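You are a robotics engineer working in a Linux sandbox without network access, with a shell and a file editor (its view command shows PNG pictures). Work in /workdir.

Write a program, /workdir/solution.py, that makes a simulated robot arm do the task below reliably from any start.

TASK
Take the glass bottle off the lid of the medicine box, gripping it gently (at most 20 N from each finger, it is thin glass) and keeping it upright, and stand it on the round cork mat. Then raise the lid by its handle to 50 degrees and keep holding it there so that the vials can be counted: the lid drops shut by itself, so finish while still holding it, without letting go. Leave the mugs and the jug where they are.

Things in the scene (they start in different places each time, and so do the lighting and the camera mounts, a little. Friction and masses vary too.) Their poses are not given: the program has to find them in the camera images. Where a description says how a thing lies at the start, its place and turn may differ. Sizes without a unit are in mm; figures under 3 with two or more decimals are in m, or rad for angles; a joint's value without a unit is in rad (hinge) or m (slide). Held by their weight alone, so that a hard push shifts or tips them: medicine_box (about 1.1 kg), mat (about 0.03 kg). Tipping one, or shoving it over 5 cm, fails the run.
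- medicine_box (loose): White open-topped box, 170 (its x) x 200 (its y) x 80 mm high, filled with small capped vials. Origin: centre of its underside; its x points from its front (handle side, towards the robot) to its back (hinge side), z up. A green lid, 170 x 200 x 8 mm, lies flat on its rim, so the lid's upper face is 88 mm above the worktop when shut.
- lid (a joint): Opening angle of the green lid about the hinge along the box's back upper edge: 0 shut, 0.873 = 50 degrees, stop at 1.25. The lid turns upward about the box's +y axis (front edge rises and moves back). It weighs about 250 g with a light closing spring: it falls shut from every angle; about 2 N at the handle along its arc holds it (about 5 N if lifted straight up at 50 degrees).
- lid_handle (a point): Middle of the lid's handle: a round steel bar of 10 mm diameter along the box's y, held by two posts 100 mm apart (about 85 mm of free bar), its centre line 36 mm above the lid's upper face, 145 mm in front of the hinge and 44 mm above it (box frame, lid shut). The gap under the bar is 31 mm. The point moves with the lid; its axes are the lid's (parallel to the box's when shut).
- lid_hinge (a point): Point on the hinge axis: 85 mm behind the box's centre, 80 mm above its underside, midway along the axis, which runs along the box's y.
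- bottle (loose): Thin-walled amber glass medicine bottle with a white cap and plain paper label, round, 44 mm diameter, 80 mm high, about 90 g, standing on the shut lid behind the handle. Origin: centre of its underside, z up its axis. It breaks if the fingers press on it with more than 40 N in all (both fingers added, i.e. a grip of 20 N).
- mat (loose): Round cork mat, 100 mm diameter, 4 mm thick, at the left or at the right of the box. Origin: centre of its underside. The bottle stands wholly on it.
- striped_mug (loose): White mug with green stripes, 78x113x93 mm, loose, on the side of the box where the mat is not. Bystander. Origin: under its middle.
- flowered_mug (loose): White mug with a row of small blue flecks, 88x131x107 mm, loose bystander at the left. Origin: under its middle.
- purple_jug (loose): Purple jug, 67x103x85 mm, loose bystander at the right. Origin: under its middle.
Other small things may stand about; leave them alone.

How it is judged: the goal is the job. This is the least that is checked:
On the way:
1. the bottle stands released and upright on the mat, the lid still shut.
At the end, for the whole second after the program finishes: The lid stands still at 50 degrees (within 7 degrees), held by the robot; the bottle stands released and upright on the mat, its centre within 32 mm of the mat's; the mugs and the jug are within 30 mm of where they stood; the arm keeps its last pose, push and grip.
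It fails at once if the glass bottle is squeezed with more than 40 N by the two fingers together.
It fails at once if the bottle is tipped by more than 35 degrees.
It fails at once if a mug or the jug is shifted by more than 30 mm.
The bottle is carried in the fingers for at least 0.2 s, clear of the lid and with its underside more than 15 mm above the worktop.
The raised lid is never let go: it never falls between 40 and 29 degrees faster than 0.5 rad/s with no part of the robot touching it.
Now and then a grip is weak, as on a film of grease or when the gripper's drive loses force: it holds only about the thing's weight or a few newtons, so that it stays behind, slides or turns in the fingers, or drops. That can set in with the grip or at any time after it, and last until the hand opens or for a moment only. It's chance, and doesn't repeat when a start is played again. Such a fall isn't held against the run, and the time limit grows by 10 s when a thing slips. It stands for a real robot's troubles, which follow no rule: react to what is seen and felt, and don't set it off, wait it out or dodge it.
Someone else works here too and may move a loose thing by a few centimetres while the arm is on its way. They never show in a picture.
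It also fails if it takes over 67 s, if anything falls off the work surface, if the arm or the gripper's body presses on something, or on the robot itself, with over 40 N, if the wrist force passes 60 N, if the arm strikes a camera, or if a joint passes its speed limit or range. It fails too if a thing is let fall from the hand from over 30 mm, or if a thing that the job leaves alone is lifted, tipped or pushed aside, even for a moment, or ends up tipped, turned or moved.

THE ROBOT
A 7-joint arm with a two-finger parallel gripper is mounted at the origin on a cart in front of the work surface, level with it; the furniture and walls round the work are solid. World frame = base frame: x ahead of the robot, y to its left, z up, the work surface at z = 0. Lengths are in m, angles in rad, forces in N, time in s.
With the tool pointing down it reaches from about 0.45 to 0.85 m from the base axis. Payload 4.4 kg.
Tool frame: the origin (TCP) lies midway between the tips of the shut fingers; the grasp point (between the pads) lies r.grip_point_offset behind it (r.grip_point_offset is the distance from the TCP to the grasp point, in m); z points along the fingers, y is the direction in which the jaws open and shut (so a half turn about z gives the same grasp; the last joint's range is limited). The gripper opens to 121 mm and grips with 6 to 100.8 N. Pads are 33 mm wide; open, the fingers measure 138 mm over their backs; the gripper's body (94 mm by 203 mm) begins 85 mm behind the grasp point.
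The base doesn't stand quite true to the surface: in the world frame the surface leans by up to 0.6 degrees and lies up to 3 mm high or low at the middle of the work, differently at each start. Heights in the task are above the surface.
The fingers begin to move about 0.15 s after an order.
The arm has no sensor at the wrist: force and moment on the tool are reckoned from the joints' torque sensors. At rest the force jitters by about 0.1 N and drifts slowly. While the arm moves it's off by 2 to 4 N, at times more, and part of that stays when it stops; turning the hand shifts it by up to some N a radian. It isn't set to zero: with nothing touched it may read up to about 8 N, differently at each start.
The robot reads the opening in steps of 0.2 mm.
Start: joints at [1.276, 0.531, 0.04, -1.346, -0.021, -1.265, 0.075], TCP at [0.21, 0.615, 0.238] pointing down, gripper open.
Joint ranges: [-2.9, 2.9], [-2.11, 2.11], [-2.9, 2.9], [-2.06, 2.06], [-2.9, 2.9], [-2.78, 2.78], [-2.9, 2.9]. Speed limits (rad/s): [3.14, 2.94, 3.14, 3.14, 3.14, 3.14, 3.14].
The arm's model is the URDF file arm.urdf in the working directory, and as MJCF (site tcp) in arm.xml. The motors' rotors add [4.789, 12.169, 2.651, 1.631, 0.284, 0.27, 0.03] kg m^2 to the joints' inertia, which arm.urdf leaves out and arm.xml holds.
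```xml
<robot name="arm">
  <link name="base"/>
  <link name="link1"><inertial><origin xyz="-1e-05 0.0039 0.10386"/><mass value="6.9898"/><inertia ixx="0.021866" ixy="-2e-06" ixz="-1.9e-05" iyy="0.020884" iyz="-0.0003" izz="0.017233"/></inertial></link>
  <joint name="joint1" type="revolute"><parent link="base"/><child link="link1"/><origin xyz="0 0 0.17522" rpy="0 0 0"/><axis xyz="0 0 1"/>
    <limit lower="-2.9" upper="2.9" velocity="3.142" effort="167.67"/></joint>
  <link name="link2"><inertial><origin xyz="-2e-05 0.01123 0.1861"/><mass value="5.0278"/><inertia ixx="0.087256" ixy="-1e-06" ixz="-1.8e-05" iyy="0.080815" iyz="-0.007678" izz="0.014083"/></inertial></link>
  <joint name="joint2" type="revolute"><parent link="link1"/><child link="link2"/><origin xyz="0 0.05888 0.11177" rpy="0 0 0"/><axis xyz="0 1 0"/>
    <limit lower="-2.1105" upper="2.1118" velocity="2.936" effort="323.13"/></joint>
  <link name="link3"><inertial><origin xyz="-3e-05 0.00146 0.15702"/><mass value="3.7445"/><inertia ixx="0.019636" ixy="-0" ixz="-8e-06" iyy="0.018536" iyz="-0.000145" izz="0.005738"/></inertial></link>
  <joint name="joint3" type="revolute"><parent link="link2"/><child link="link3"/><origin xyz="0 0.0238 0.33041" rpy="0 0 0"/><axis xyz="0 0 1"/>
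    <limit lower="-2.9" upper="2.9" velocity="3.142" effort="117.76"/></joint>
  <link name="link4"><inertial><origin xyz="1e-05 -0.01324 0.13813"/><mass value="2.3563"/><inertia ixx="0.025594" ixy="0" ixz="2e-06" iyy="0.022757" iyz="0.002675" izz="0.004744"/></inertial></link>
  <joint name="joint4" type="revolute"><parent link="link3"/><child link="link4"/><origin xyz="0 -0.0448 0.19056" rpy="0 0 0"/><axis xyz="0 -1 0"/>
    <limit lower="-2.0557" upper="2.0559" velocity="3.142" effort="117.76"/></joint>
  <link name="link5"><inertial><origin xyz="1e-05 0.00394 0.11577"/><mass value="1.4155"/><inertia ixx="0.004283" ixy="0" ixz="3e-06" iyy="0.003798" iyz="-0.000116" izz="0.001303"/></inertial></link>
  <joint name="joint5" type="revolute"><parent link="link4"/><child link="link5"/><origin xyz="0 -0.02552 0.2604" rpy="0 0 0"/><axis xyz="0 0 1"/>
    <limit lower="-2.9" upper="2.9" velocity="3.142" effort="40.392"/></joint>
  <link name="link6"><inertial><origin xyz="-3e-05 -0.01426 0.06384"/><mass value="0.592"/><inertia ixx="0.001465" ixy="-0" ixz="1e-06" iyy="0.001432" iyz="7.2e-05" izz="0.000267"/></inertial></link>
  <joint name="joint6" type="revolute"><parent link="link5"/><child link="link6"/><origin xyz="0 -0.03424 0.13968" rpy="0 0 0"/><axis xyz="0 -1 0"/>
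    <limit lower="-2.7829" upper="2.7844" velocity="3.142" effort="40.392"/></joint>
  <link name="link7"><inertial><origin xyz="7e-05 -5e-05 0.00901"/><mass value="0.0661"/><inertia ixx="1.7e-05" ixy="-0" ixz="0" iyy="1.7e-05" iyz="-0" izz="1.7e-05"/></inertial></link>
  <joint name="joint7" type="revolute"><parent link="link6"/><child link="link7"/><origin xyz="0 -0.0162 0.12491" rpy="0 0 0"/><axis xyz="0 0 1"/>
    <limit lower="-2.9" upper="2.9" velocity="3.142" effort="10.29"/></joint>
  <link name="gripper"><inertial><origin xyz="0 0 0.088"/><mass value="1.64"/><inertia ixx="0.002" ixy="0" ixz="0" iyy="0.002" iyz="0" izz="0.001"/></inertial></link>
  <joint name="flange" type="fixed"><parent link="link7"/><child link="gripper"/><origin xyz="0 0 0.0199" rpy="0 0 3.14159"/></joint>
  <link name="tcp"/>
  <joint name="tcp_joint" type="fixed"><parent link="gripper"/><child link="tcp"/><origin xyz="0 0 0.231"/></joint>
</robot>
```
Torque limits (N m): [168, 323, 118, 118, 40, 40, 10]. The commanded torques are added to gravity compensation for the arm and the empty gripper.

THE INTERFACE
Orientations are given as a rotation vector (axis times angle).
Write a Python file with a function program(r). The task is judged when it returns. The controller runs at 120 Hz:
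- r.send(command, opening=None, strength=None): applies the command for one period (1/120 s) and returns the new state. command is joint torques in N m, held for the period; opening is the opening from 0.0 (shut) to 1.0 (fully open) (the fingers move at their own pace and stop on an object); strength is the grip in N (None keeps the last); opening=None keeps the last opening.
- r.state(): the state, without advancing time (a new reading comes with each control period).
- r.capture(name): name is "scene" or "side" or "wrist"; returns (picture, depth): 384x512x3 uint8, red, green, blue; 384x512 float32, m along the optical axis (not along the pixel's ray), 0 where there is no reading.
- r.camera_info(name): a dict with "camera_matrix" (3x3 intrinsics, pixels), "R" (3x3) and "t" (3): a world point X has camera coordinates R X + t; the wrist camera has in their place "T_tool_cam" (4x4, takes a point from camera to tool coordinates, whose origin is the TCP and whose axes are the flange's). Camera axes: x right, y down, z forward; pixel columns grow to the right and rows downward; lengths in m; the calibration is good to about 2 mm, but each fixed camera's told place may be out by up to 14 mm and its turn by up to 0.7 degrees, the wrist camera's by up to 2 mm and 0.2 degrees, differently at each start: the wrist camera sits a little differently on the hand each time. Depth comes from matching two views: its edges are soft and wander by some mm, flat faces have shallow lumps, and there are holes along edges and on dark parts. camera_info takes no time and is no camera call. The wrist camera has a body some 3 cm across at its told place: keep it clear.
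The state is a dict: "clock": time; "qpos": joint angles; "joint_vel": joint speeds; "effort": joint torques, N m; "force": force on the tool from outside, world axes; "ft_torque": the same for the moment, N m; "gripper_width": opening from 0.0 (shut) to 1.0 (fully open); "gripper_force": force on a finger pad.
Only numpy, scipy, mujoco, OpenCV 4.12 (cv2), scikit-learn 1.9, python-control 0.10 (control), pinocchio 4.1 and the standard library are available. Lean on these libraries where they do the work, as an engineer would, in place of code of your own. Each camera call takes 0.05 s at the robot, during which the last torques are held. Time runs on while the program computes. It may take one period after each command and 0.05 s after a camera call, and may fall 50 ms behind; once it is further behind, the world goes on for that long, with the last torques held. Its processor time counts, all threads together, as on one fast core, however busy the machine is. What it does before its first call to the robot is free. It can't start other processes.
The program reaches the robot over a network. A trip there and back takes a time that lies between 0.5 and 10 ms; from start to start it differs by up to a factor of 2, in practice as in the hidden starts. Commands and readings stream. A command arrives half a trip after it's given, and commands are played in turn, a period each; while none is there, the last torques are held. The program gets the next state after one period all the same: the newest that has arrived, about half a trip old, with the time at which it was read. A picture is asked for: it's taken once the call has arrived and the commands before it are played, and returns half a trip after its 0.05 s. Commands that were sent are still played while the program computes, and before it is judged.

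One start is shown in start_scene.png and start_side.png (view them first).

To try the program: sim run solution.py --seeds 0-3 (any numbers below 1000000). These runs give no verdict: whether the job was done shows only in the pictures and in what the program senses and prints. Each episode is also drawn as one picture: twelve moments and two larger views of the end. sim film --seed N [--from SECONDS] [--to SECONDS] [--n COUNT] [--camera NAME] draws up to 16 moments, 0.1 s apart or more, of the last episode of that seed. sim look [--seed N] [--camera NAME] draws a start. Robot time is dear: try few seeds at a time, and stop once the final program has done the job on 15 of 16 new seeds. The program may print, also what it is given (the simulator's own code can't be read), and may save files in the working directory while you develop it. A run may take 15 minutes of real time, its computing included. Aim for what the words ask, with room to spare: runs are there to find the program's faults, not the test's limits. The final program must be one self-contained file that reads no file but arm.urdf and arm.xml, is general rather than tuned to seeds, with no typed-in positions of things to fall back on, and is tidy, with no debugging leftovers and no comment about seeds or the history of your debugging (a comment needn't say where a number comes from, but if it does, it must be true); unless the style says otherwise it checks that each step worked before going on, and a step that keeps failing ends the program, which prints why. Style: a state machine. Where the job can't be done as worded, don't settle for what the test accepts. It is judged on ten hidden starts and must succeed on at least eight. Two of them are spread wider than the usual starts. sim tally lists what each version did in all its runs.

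View /workdir/start_scene.png

View /workdir/start_side.png

```bash
cd /workdir; ls -la; cat arm.xml; sim --help; nproc; python3 -V
```

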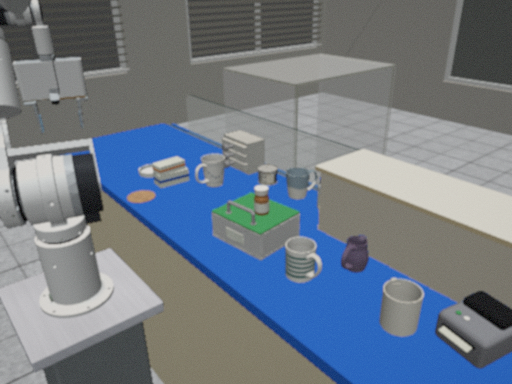

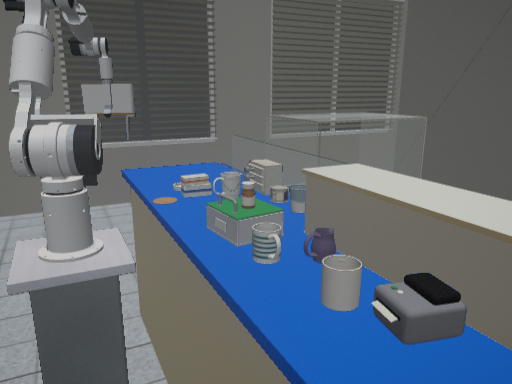

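```text
total 576
drwxr-xr-x  3 agent agent   4096 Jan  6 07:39 .
drwxr-xr-x 23 root  root    4096 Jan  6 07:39 ..
-rw-r--r--  1 agent agent   3484 Jan  1  1970 arm.urdf
-rw-r--r--  1 agent agent   2417 Jan  1  1970 arm.xml
drwxr-xr-x  2 agent agent   4096 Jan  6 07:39 pics
-rw-r--r--  1 agent agent 313479 Jan  1  1970 start_scene.png
-rw-r--r--  1 agent agent 250423 Jan  1  1970 start_side.png
<mujoco model="arm">
  <compiler angle="radian" eulerseq="XYZ"/>
  <worldbody>
    <body name="link1" pos="0 0 0.17522" euler="0 0 0">
      <joint name="joint1" axis="0 0 1" range="-2.9 2.9" armature="4.79"/>
      <inertial pos="-1e-05 0.0039 0.10386" mass="6.9898" fullinertia="0.021866 0.020884 0.017233 -2e-06 -1.9e-05 -0.0003"/>
      <body name="link2" pos="0 0.05888 0.11177" euler="0 0 0">
        <joint name="joint2" axis="0 1 0" range="-2.1105 2.1118" armature="12.2"/>
        <inertial pos="-2e-05 0.01123 0.1861" mass="5.0278" fullinertia="0.087256 0.080815 0.014083 -1e-06 -1.8e-05 -0.007678"/>
        <body name="link3" pos="0 0.0238 0.33041" euler="0 0 0">
          <joint name="joint3" axis="0 0 1" range="-2.9 2.9" armature="2.65"/>
          <inertial pos="-3e-05 0.00146 0.15702" mass="3.7445" fullinertia="0.019636 0.018536 0.005738 -0 -8e-06 -0.000145"/>
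          <body name="link4" pos="0 -0.0448 0.19056" euler="0 0 0">
            <joint name="joint4" axis="0 -1 0" range="-2.0557 2.0559" armature="1.63"/>
            <inertial pos="1e-05 -0.01324 0.13813" mass="2.3563" fullinertia="0.025594 0.022757 0.004744 0 2e-06 0.002675"/>
            <body name="link5" pos="0 -0.02552 0.2604" euler="0 0 0">
              <joint name="joint5" axis="0 0 1" range="-2.9 2.9" armature="0.284"/>
              <inertial pos="1e-05 0.00394 0.11577" mass="1.4155" fullinertia="0.004283 0.003798 0.001303 0 3e-06 -0.000116"/>
              <body name="link6" pos="0 -0.03424 0.13968" euler="0 0 0">
                <joint name="joint6" axis="0 -1 0" range="-2.7829 2.7844" armature="0.27"/>
                <inertial pos="-3e-05 -0.01426 0.06384" mass="0.592" fullinertia="0.001465 0.001432 0.000267 -0 1e-06 7.2e-05"/>
                <body name="link7" pos="0 -0.0162 0.12491" euler="0 0 0">
                  <joint name="joint7" axis="0 0 1" range="-2.9 2.9" armature="0.0303"/>
                  <inertial pos="7e-05 -5e-05 0.00901" mass="0.0661" fullinertia="1.7e-05 1.7e-05 1.7e-05 -0 0 -0"/>
                  <body name="gripper" pos="0 0 0.0199" euler="0 0 3.14159">
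                    <inertial pos="0 0 0.088" mass="1.64" diaginertia="0.002 0.002 0.001"/>
                    <site name="tcp" pos="0 0 0.231"/>
                  </body>
                </body>
              </body>
            </body>
          </body>
        </body>
      </body>
    </body>
  </worldbody>
</mujoco>usage: sim [-h] {run,look,film,tally} ...

positional arguments:
  {run,look,film,tally}

options:
  -h, --help            show this help message and exit
4
Python 3.13.15
```

```bash
cd /workdir; for c in run look film tally; do sim $c -h; done; ls pics; sim tally
```

```text
usage: sim run [-h] [--seeds SEEDS] [--film] program

positional arguments:
  program

options:
  -h, --help     show this help message and exit
  --seeds SEEDS
  --film
usage: sim look [-h] [--seed SEED] [--camera CAMERA]

options:
  -h, --help       show this help message and exit
  --seed SEED
  --camera CAMERA
usage: sim film [-h] [--seed SEED] [--from START] [--to STOP] [--n N]
                [--camera CAMERA]

options:
  -h, --help       show this help message and exit
  --seed SEED
  --from START
  --to STOP
  --n N
  --camera CAMERA
usage: sim tally [-h] [program]

positional arguments:
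  program

options:
  -h, --help  show this help message and exit
no runs yet
```

```bash
cd /workdir; for s in 0 1 2 3 4 5; do sim look --seed $s; done; sim look --seed 0 --camera wrist; ls pics
```

```text
picture: /workdir/pics/look_1.png
picture: /workdir/pics/look_2.png
picture: /workdir/pics/look_3.png
picture: /workdir/pics/look_4.png
picture: /workdir/pics/look_5.png
picture: /workdir/pics/look_6.png
picture: /workdir/pics/look_7.png
look_1.png
look_2.png
look_3.png
look_4.png
look_5.png
look_6.png
look_7.png
```

```bash
cd /workdir; python3 -c "
import cv2,numpy as np
ims=[cv2.imread(f'pics/look_{i}.png') for i in range(1,8)]
print([i.shape for i in ims])
cv2.imwrite('m.png',np.vstack([np.hstack(ims[0:3]),np.hstack(ims[3:6])]))
"
```

View /workdir/m.png

View /workdir/pics/look_7.png

```text
[(384, 512, 3), (384, 512, 3), (384, 512, 3), (384, 512, 3), (384, 512, 3), (384, 512, 3), (384, 512, 3)]
```

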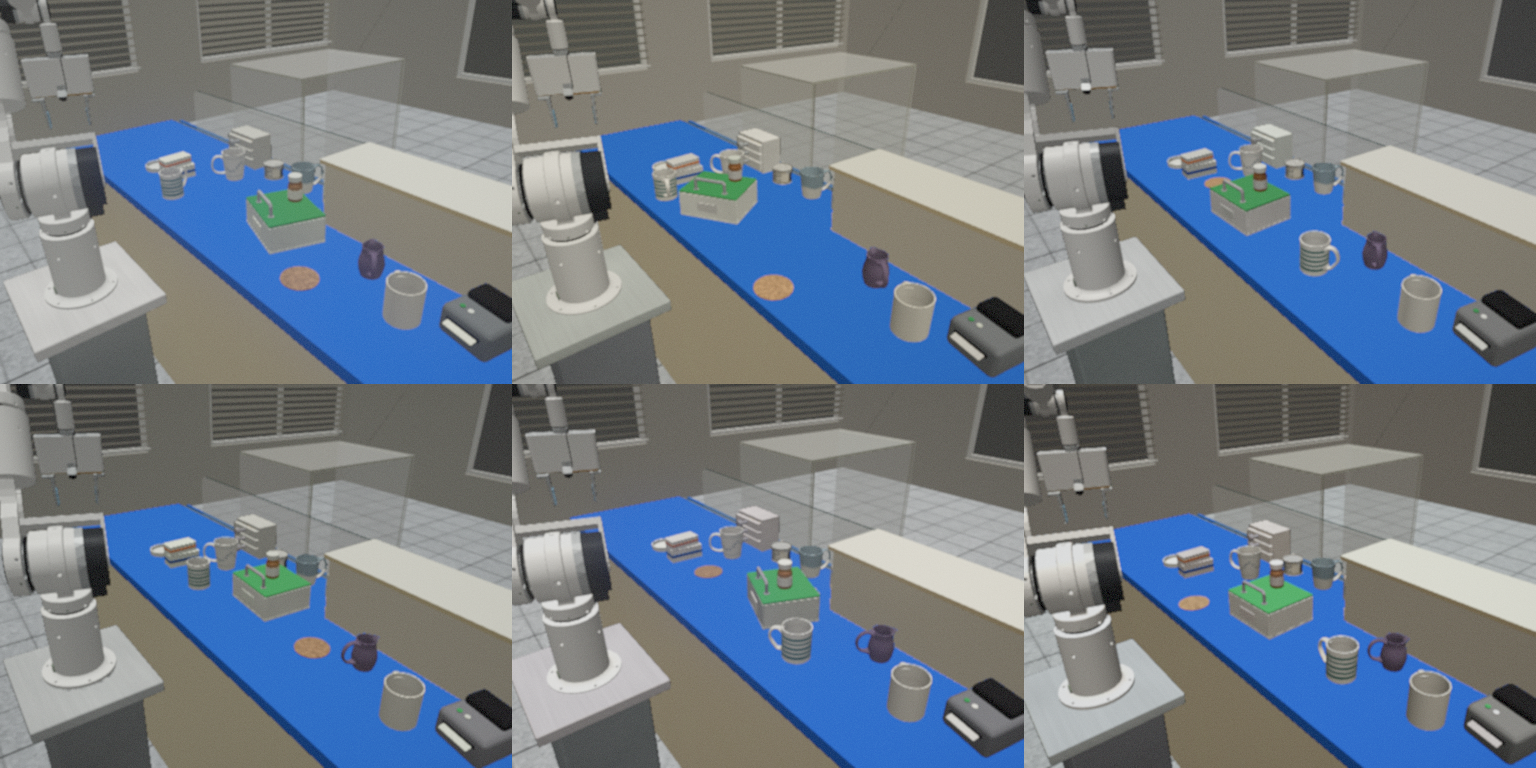

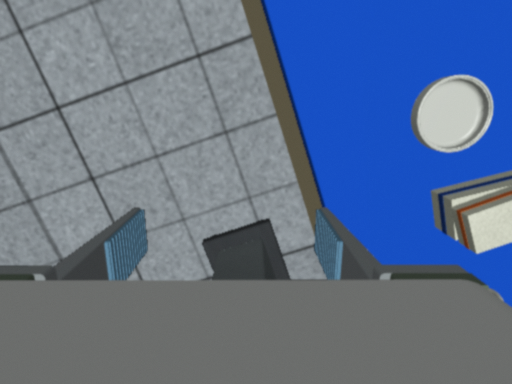

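```bash
cd /workdir; mkdir -p data; cat > probe0.py <<'E'
import numpy as np, pickle, time
def program(r):
    s=r.state(); print(s, r.grip_point_offset, [a for a in dir(r) if not a.startswith('_')])
    out={}
    for n in ['scene','side','wrist']:
        out[n]=(r.capture(n),r.camera_info(n)); print(n,out[n][1], r.state()['clock'])
    pickle.dump(out,open('data/p0.pkl','wb'))
E
sim run probe0.py --seeds 0
python3 -c "
import mujoco,numpy as np
m=mujoco.MjModel.from_xml_path('arm.xml');d=mujoco.MjData(m)
d.qpos[:]=[1.276, 0.531, 0.04, -1.346, -0.021, -1.265, 0.075];mujoco.mj_forward(m,d)
print(d.site_xpos,d.site_xmat.reshape(3,3),d.xpos);M=np.zeros((7,7));mujoco.mj_fullM(m,M,d.qM) if hasattr(d,'qM') else None;print(M.round(2),mujoco.__version__)"
```

```text
seed 0: ran (1.45 s)
  peaks (forces smoothed over 0.04 s; joint_speed as a share of its limit): {'wrist_N': 0.03, 'joint_speed': 0.0}
  printed:
    {'clock': 0.0, 'qpos': array([ 1.27629605,  0.53187635,  0.04037572, -1.34647813, -0.02127795,
           -1.26501159,  0.07540999]), 'joint_vel': array([-2.79637441e-03, -1.15953002e-03, -2.30554303e-03, -9.14133163e-05,
            1.31327778e-03,  4.28311477e-03,  4.23117515e-04]), 'effort': array([  0.7358585 , -48.80369414,  -1.78119785,  16.92876539,
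            -0.68907256,  -0.76006608,  -0.11539256]), 'force': array([ 1.79884192,  2.06208964, -3.36499375]), 'ft_torque': array([ 0.25837157, -0.44148649, -0.13324581]), 'gripper_force': 0.0, 'gripper_width': 0.9992156538969615} 0.0115 ['MotionError', 'camera_info', 'capture', 'grip_point_offset', 'send', 'state']
    scene {'camera_matrix': array([[445.52538834,   0.        , 262.22339666],
           [  0.        , 445.52538834, 200.13234987],
           [  0.        ,   0.        ,   1.        ]]), 'R': array([[ 0.78130967, -0.62293118, -0.03888379],
           [-0.29994023, -0.32010494, -0.89864826],
           [ 0.54734912,  0.71378538, -0.4369432 ]]), 't': array([-0.45035178,  0.23089537,  1.11921556])} 0.05
    side {'camera_matrix': array([[408.97857419,   0.        , 255.42985233],
           [  0.        , 408.97857419, 195.25788811],
           [  0.        ,   0.        ,   1.        ]]), 'R': array([[ 0.89023278, -0.45440335, -0.03167316],
           [-0.14551247, -0.21780809, -0.96508329],
           [ 0.43163841,  0.86375762, -0.26002125]]), 't': array([-0.49904363,  0.15829001,  1.16438804])} 0.1
    wrist {'camera_matrix': array([[311.75479292,   0.        , 251.29817968],
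           [  0.        , 311.75479292, 188.90038334],
           [  0.        ,   0.        ,   1.        ]]), 'T_tool_cam': array([[-3.59081797e-04, -9.67642172e-01, -2.52326173e-01,
             8.35130043e-02],
           [ 9.99999893e-01, -2.74091719e-04, -3.71975097e-04,
             1.48440862e-02],
           [ 2.90778276e-04, -2.52326279e-01,  9.67642167e-01,
            -2.11124591e-01],
           [ 0.00000000e+00,  0.00000000e+00,  0.00000000e+00,
             1.00000000e+00]])} 0.15
1 run
[[0.21004742 0.6150027  0.23853503]] [[ 3.23072282e-01  9.46374267e-01 -2.17204703e-04]
 [ 9.46374292e-01 -3.23072276e-01  6.33594099e-05]
 [-1.02111026e-05 -2.26026616e-04 -9.99999974e-01]] [[ 0.          0.          0.        ]
 [ 0.          0.          0.17522   ]
 [-0.05634     0.01710729  0.28699   ]
 [-0.03049981  0.18412264  0.57190291]
 [ 0.04081937  0.2649308   0.73531579]
 [ 0.1278491   0.49872257  0.65640656]
 [ 0.19444873  0.61904922  0.61434869]
 [ 0.21010192  0.6149868   0.48943503]
 [ 0.2100976   0.61498807  0.46953503]]
Traceback (most recent call last):
  File "<string>", line 5, in <module>
    print(d.site_xpos,d.site_xmat.reshape(3,3),d.xpos);M=np.zeros((7,7));mujoco.mj_fullM(m,M,d.qM) if hasattr(d,'qM') else None;print(M.round(2),mujoco.__version__)
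                                                                         ~~~~~~~~~~~~~~~^^^^^^^^^^
TypeError: mj_fullM(): incompatible function arguments. The following argument types are supported:
    1. (m: mujoco._structs.MjModel, d: mujoco._structs.MjData, dst: typing.Annotated[numpy.typing.NDArray[numpy.float64], "[m, n]", "flags.writeable", "flags.c_contiguous"]) -> None

Invoked with: <mujoco._structs.MjModel object at 0x7f35fd2c5b70>, array([[0., 0., 0., 0., 0., 0., 0.],
       [0., 0., 0., 0., 0., 0., 0.],
       [0., 0., 0., 0., 0., 0., 0.],
       [0., 0., 0., 0., 0., 0., 0.],
       [0., 0., 0., 0., 0., 0., 0.],
       [0., 0., 0., 0., 0., 0., 0.],
       [0., 0., 0., 0., 0., 0., 0.]]), array([ 7.10055117e+00,  1.58928984e+01, -2.32942930e-01,  3.51073652e+00,
        2.18199050e-01,  1.21695716e+00,  2.46791053e+00,  7.88242310e-03,
       -8.60044287e-01,  7.92600864e-03,  3.78445054e-01, -5.42021748e-02,
        2.07680788e-01,  6.16742466e-02,  2.62339224e-01,  3.65936012e-01,
       -6.50642108e-03,  1.47080853e-01,  4.76409335e-02,  4.42733168e-02,
        2.09166534e-02,  3.13170005e-02, -3.94931324e-07,  3.06836343e-04,
        1.95727687e-05, -8.75057672e-04, -3.78954431e-07, -1.01399392e-03])
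```

```bash
cd /workdir; cat > viz.py <<'E'
import numpy as np, cv2, pickle
def cloud(img,dep,K,R,t):
    v,u=np.indices(dep.shape)
    P=np.stack([(u-K[0,2])/K[0,0]*dep,(v-K[1,2])/K[1,1]*dep,dep],-1)
    return (P-t)@R
def top(X,img,ok,res=0.002,xr=(0.2,1.1),yr=(-0.8,0.8),zmax=0.3):
    X=X[ok];c=img[ok];o=np.argsort(X[:,2]);X=X[o];c=c[o]
    H=int((xr[1]-xr[0])/res);W=int((yr[1]-yr[0])/res)
    i=((xr[1]-X[:,0])/res).astype(int);j=((yr[1]-X[:,1])/res).astype(int)
    k=(i>=0)&(i<H)&(j>=0)&(j<W)&(X[:,2]>-0.05)
    a=np.zeros((H,W,3),np.uint8);a[i[k],j[k]]=c[k][:,::-1]
    z=np.zeros((H,W),np.uint8);z[i[k],j[k]]=np.clip((X[k,2]+0.03)/zmax*255,1,255)
    b=cv2.applyColorMap(z,cv2.COLORMAP_TURBO);b[z==0]=0
    return a,b
E
python3 -c "
from viz import *
o=pickle.load(open('data/p0.pkl','rb'))
rows=[]
for n in ['scene','side']:
    (im,d),ci=o[n]
    print(-ci['R'].T@ci['t'])
    X=cloud(im,d,ci['camera_matrix'],ci['R'],ci['t'])
    a,b=top(X,im,d>0); rows.append(np.hstack([a,b]))
cv2.imwrite('m.png',np.vstack(rows))
(im,d),ci=o['wrist']
cv2.imwrite('m2.png',np.hstack([im[:,:,::-1]]+[cv2.applyColorMap(np.clip(o[n][0][1]*s,0,255).astype(np.uint8),cv2.COLORMAP_TURBO) for n,s in [('wrist',400),('scene',100)]]))
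print(d[d>0].min())
"
```

View /workdir/m.png

View /workdir/m2.png

```text
[-0.19148265 -1.00550712  0.67901597]
[-0.03529644 -1.1980393   0.4397224 ]
0.06315306
```

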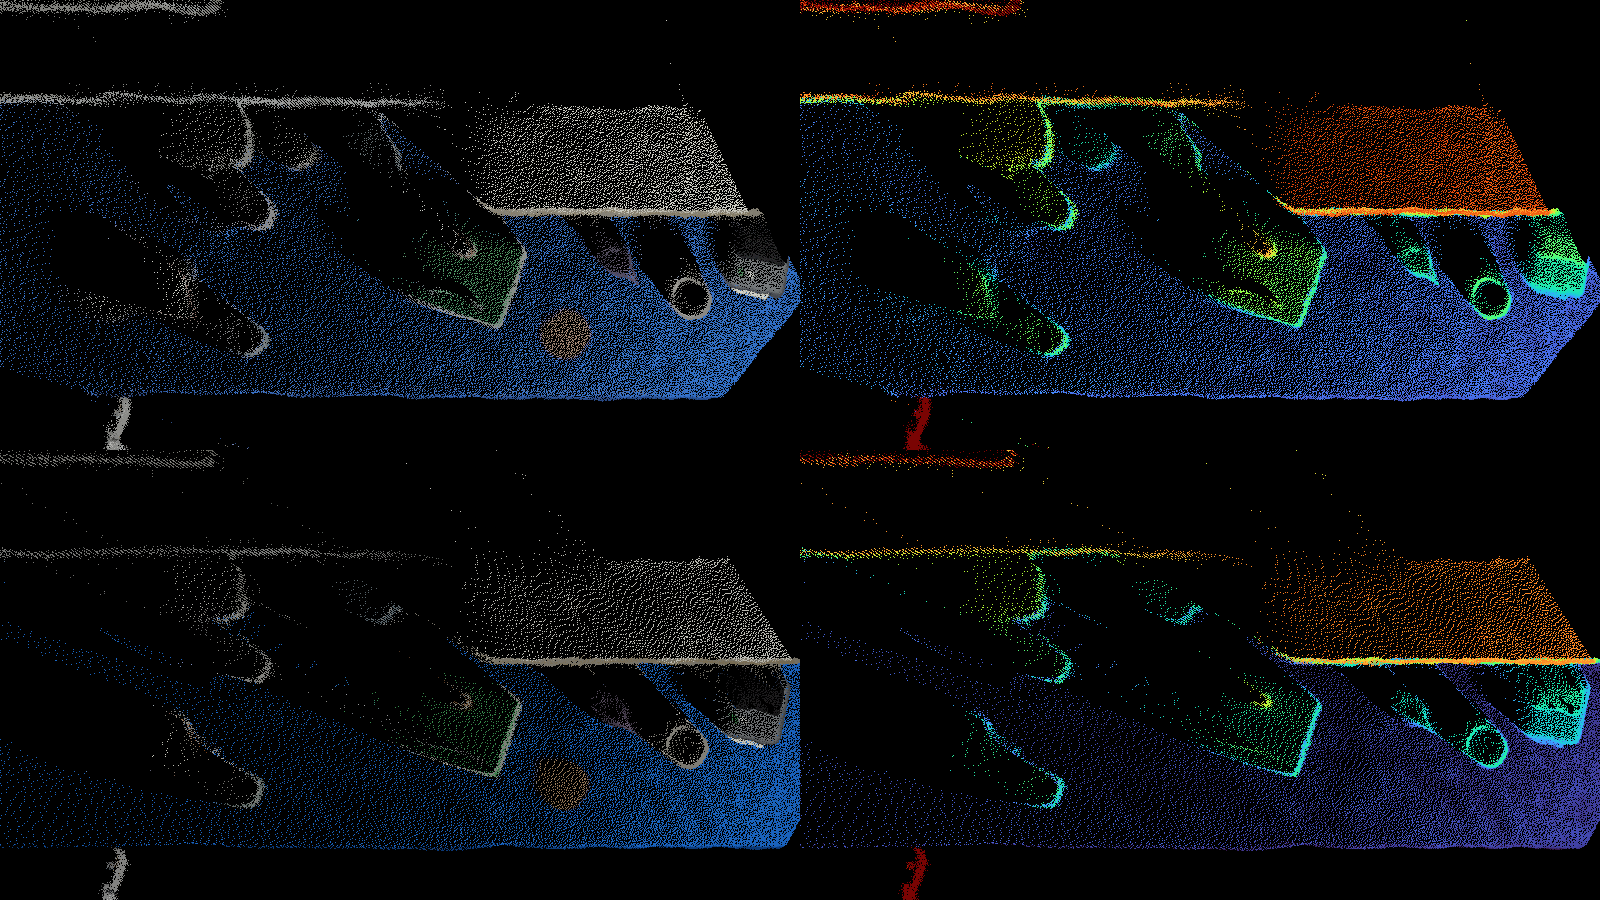

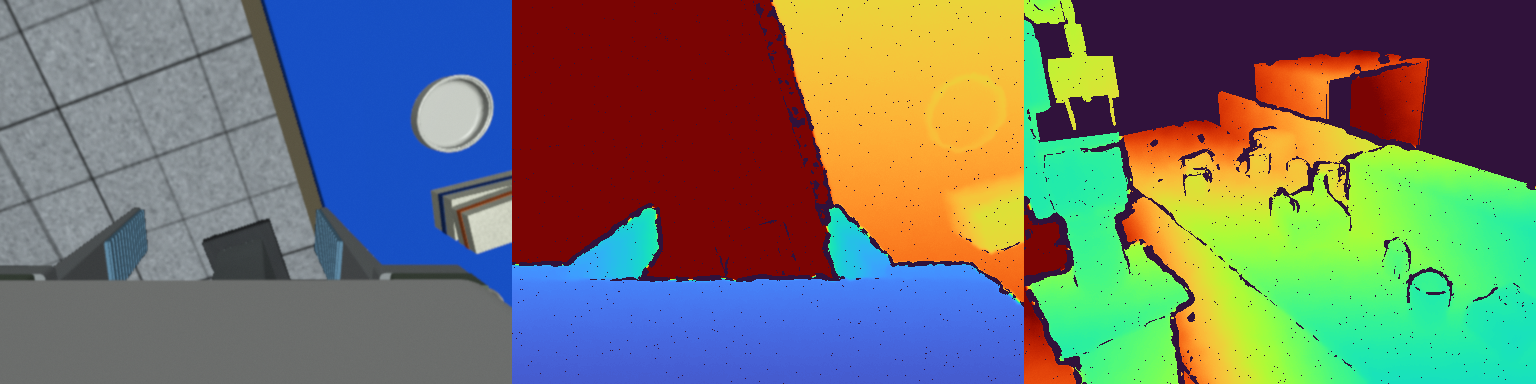

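```bash
cd /workdir; for s in $(seq 6 45); do sim look --seed $s; done >/dev/null; python3 -c "
from viz import *
o=pickle.load(open('data/p0.pkl','rb'));ci=o['scene'][1];K,R,t=ci['camera_matrix'],ci['R'],ci['t'];C=-R.T@t
def bp(u,v,z):
    d=np.stack([(u-K[0,2])/K[0,0],(v-K[1,2])/K[1,1],np.ones_like(u,float)],-1)@R
    return C+d*((z-C[2])/d[...,2])[...,None]
ims=[]
for s in range(46):
    im=cv2.imread(f'pics/look_{s+1 if s<6 else s+2}.png');h=cv2.cvtColor(im,cv2.COLOR_BGR2HSV)
    ims.append(im[110:330,130:450])
    def big(m):
        n,l,st,_=cv2.connectedComponentsWithStats(m.astype(np.uint8));return np.nonzero(l==1+np.argmax(st[1:,4]))
    v,u=big((h[...,0]>50)&(h[...,0]<80)&(h[...,1]>100));P=bp(u,v,0.088)[:,:2];rc=cv2.minAreaRect(P.astype(np.float32))
    m=(h[...,0]<16)&(h[...,1]>80)&(h[...,2]>100);v,u=big(m);Q=bp(u,v,0.004).mean(0)
    print(s,np.round(rc[0],2),round((rc[2]+45)%90-45),'mat',Q[:2].round(2),np.hypot(*Q[:2]).round(2),len(u), np.hypot(*(Q[:2]-rc[0])).round(2))
cv2.imwrite('m.png',np.vstack([np.hstack(ims[6+5*i:11+5*i]) for i in range(6)]))
"
```

View /workdir/m.png

```text
0 [ 0.57 -0.11] -19 mat [0.82 0.11] 0.82 55 0.33
1 [0.49 0.18] 27 mat [0.73 0.46] 0.86 74 0.37
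2 [0.5  0.09] 0 mat [0.62 0.68] 0.92 68 0.6
3 [ 0.6  -0.02] -10 mat [ 0.51 -0.29] 0.59 431 0.29
4 [ 0.57 -0.05] -24 mat [0.74 0.14] 0.75 64 0.26
5 [ 0.48 -0.05] 1 mat [0.53 0.54] 0.75 75 0.59
6 [ 0.54 -0.03] -12 mat [ 0.43 -0.26] 0.5 338 0.25
7 [0.57 0.03] -12 mat [0.38 0.16] 0.41 176 0.23
8 [0.56 0.03] 12 mat [0.8  0.26] 0.84 69 0.33
9 [ 0.61 -0.06] 24 mat [ 0.5  -0.41] 0.65 72 0.37
10 [0.56 0.01] -27 mat [ 0.38 -0.19] 0.43 207 0.27
11 [ 0.49 -0.13] -15 mat [ 0.44 -0.4 ] 0.6 119 0.28
12 [ 0.55 -0.01] -10 mat [ 0.49 -0.26] 0.56 524 0.26
13 [0.64 0.13] -7 mat [0.63 0.7 ] 0.94 72 0.57
14 [ 0.48 -0.16] 21 mat [0.66 0.02] 0.66 64 0.26
15 [0.52 0.13] -22 mat [0.38 0.24] 0.45 198 0.18
16 [0.63 0.  ] 0 mat [0.49 0.28] 0.57 173 0.31
17 [0.56 0.04] -6 mat [ 0.57 -0.31] 0.65 429 0.35
18 [ 0.56 -0.01] -22 mat [ 0.53 -0.35] 0.63 329 0.33
19 [0.59 0.03] -37 mat [0.81 0.28] 0.85 66 0.34
20 [ 0.52 -0.05] 0 mat [0.51 0.37] 0.63 143 0.42
21 [0.53 0.06] -14 mat [0.51 0.3 ] 0.59 80 0.24
22 [ 0.53 -0.14] 4 mat [0.57 0.65] 0.87 22 0.79
23 [0.64 0.09] 2 mat [ 0.52 -0.27] 0.59 26 0.38
24 [ 0.52 -0.04] 18 mat [0.54 0.58] 0.79 68 0.63
25 [ 0.47 -0.14] -23 mat [0.46 0.28] 0.54 168 0.42
26 [ 0.54 -0.15] 2 mat [ 0.37 -0.25] 0.45 363 0.2
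27 [0.57 0.1 ] -21 mat [0.8  0.45] 0.91 60 0.42
28 [0.5  0.06] 1 mat [0.72 0.29] 0.77 34 0.32
29 [ 0.45 -0.08] -22 mat [ 0.41 -0.41] 0.58 316 0.33
30 [ 0.5  -0.02] -18 mat [ 0.43 -0.26] 0.51 313 0.25
31 [ 0.56 -0.  ] -10 mat [0.79 0.22] 0.82 60 0.32
32 [0.57 0.02] 13 mat [0.73 0.33] 0.81 70 0.36
33 [0.52 0.02] 1 mat [0.73 0.34] 0.8 40 0.39
34 [0.5  0.05] 4 mat [0.71 0.26] 0.75 30 0.3
35 [ 0.55 -0.08] 14 mat [ 0.53 -0.34] 0.63 539 0.26
36 [ 0.48 -0.11] -18 mat [0.63 0.06] 0.63 87 0.22
37 [ 0.51 -0.07] 3 mat [0.69 0.15] 0.71 24 0.29
38 [ 0.53 -0.12] 9 mat [0.6  0.61] 0.86 70 0.74
39 [ 0.51 -0.03] -8 mat [ 0.44 -0.39] 0.59 378 0.37
40 [ 0.59 -0.05] -32 mat [ 0.36 -0.36] 0.51 729 0.39
41 [ 0.54 -0.03] 22 mat [0.74 0.18] 0.76 32 0.29
42 [ 0.58 -0.01] -2 mat [ 0.4  -0.37] 0.55 747 0.4
43 [ 0.48 -0.12] -5 mat [0.69 0.15] 0.71 42 0.35
44 [0.46 0.04] 32 mat [0.66 0.3 ] 0.73 74 0.33
45 [0.52 0.08] 0 mat [0.7  0.39] 0.8 64 0.36
```

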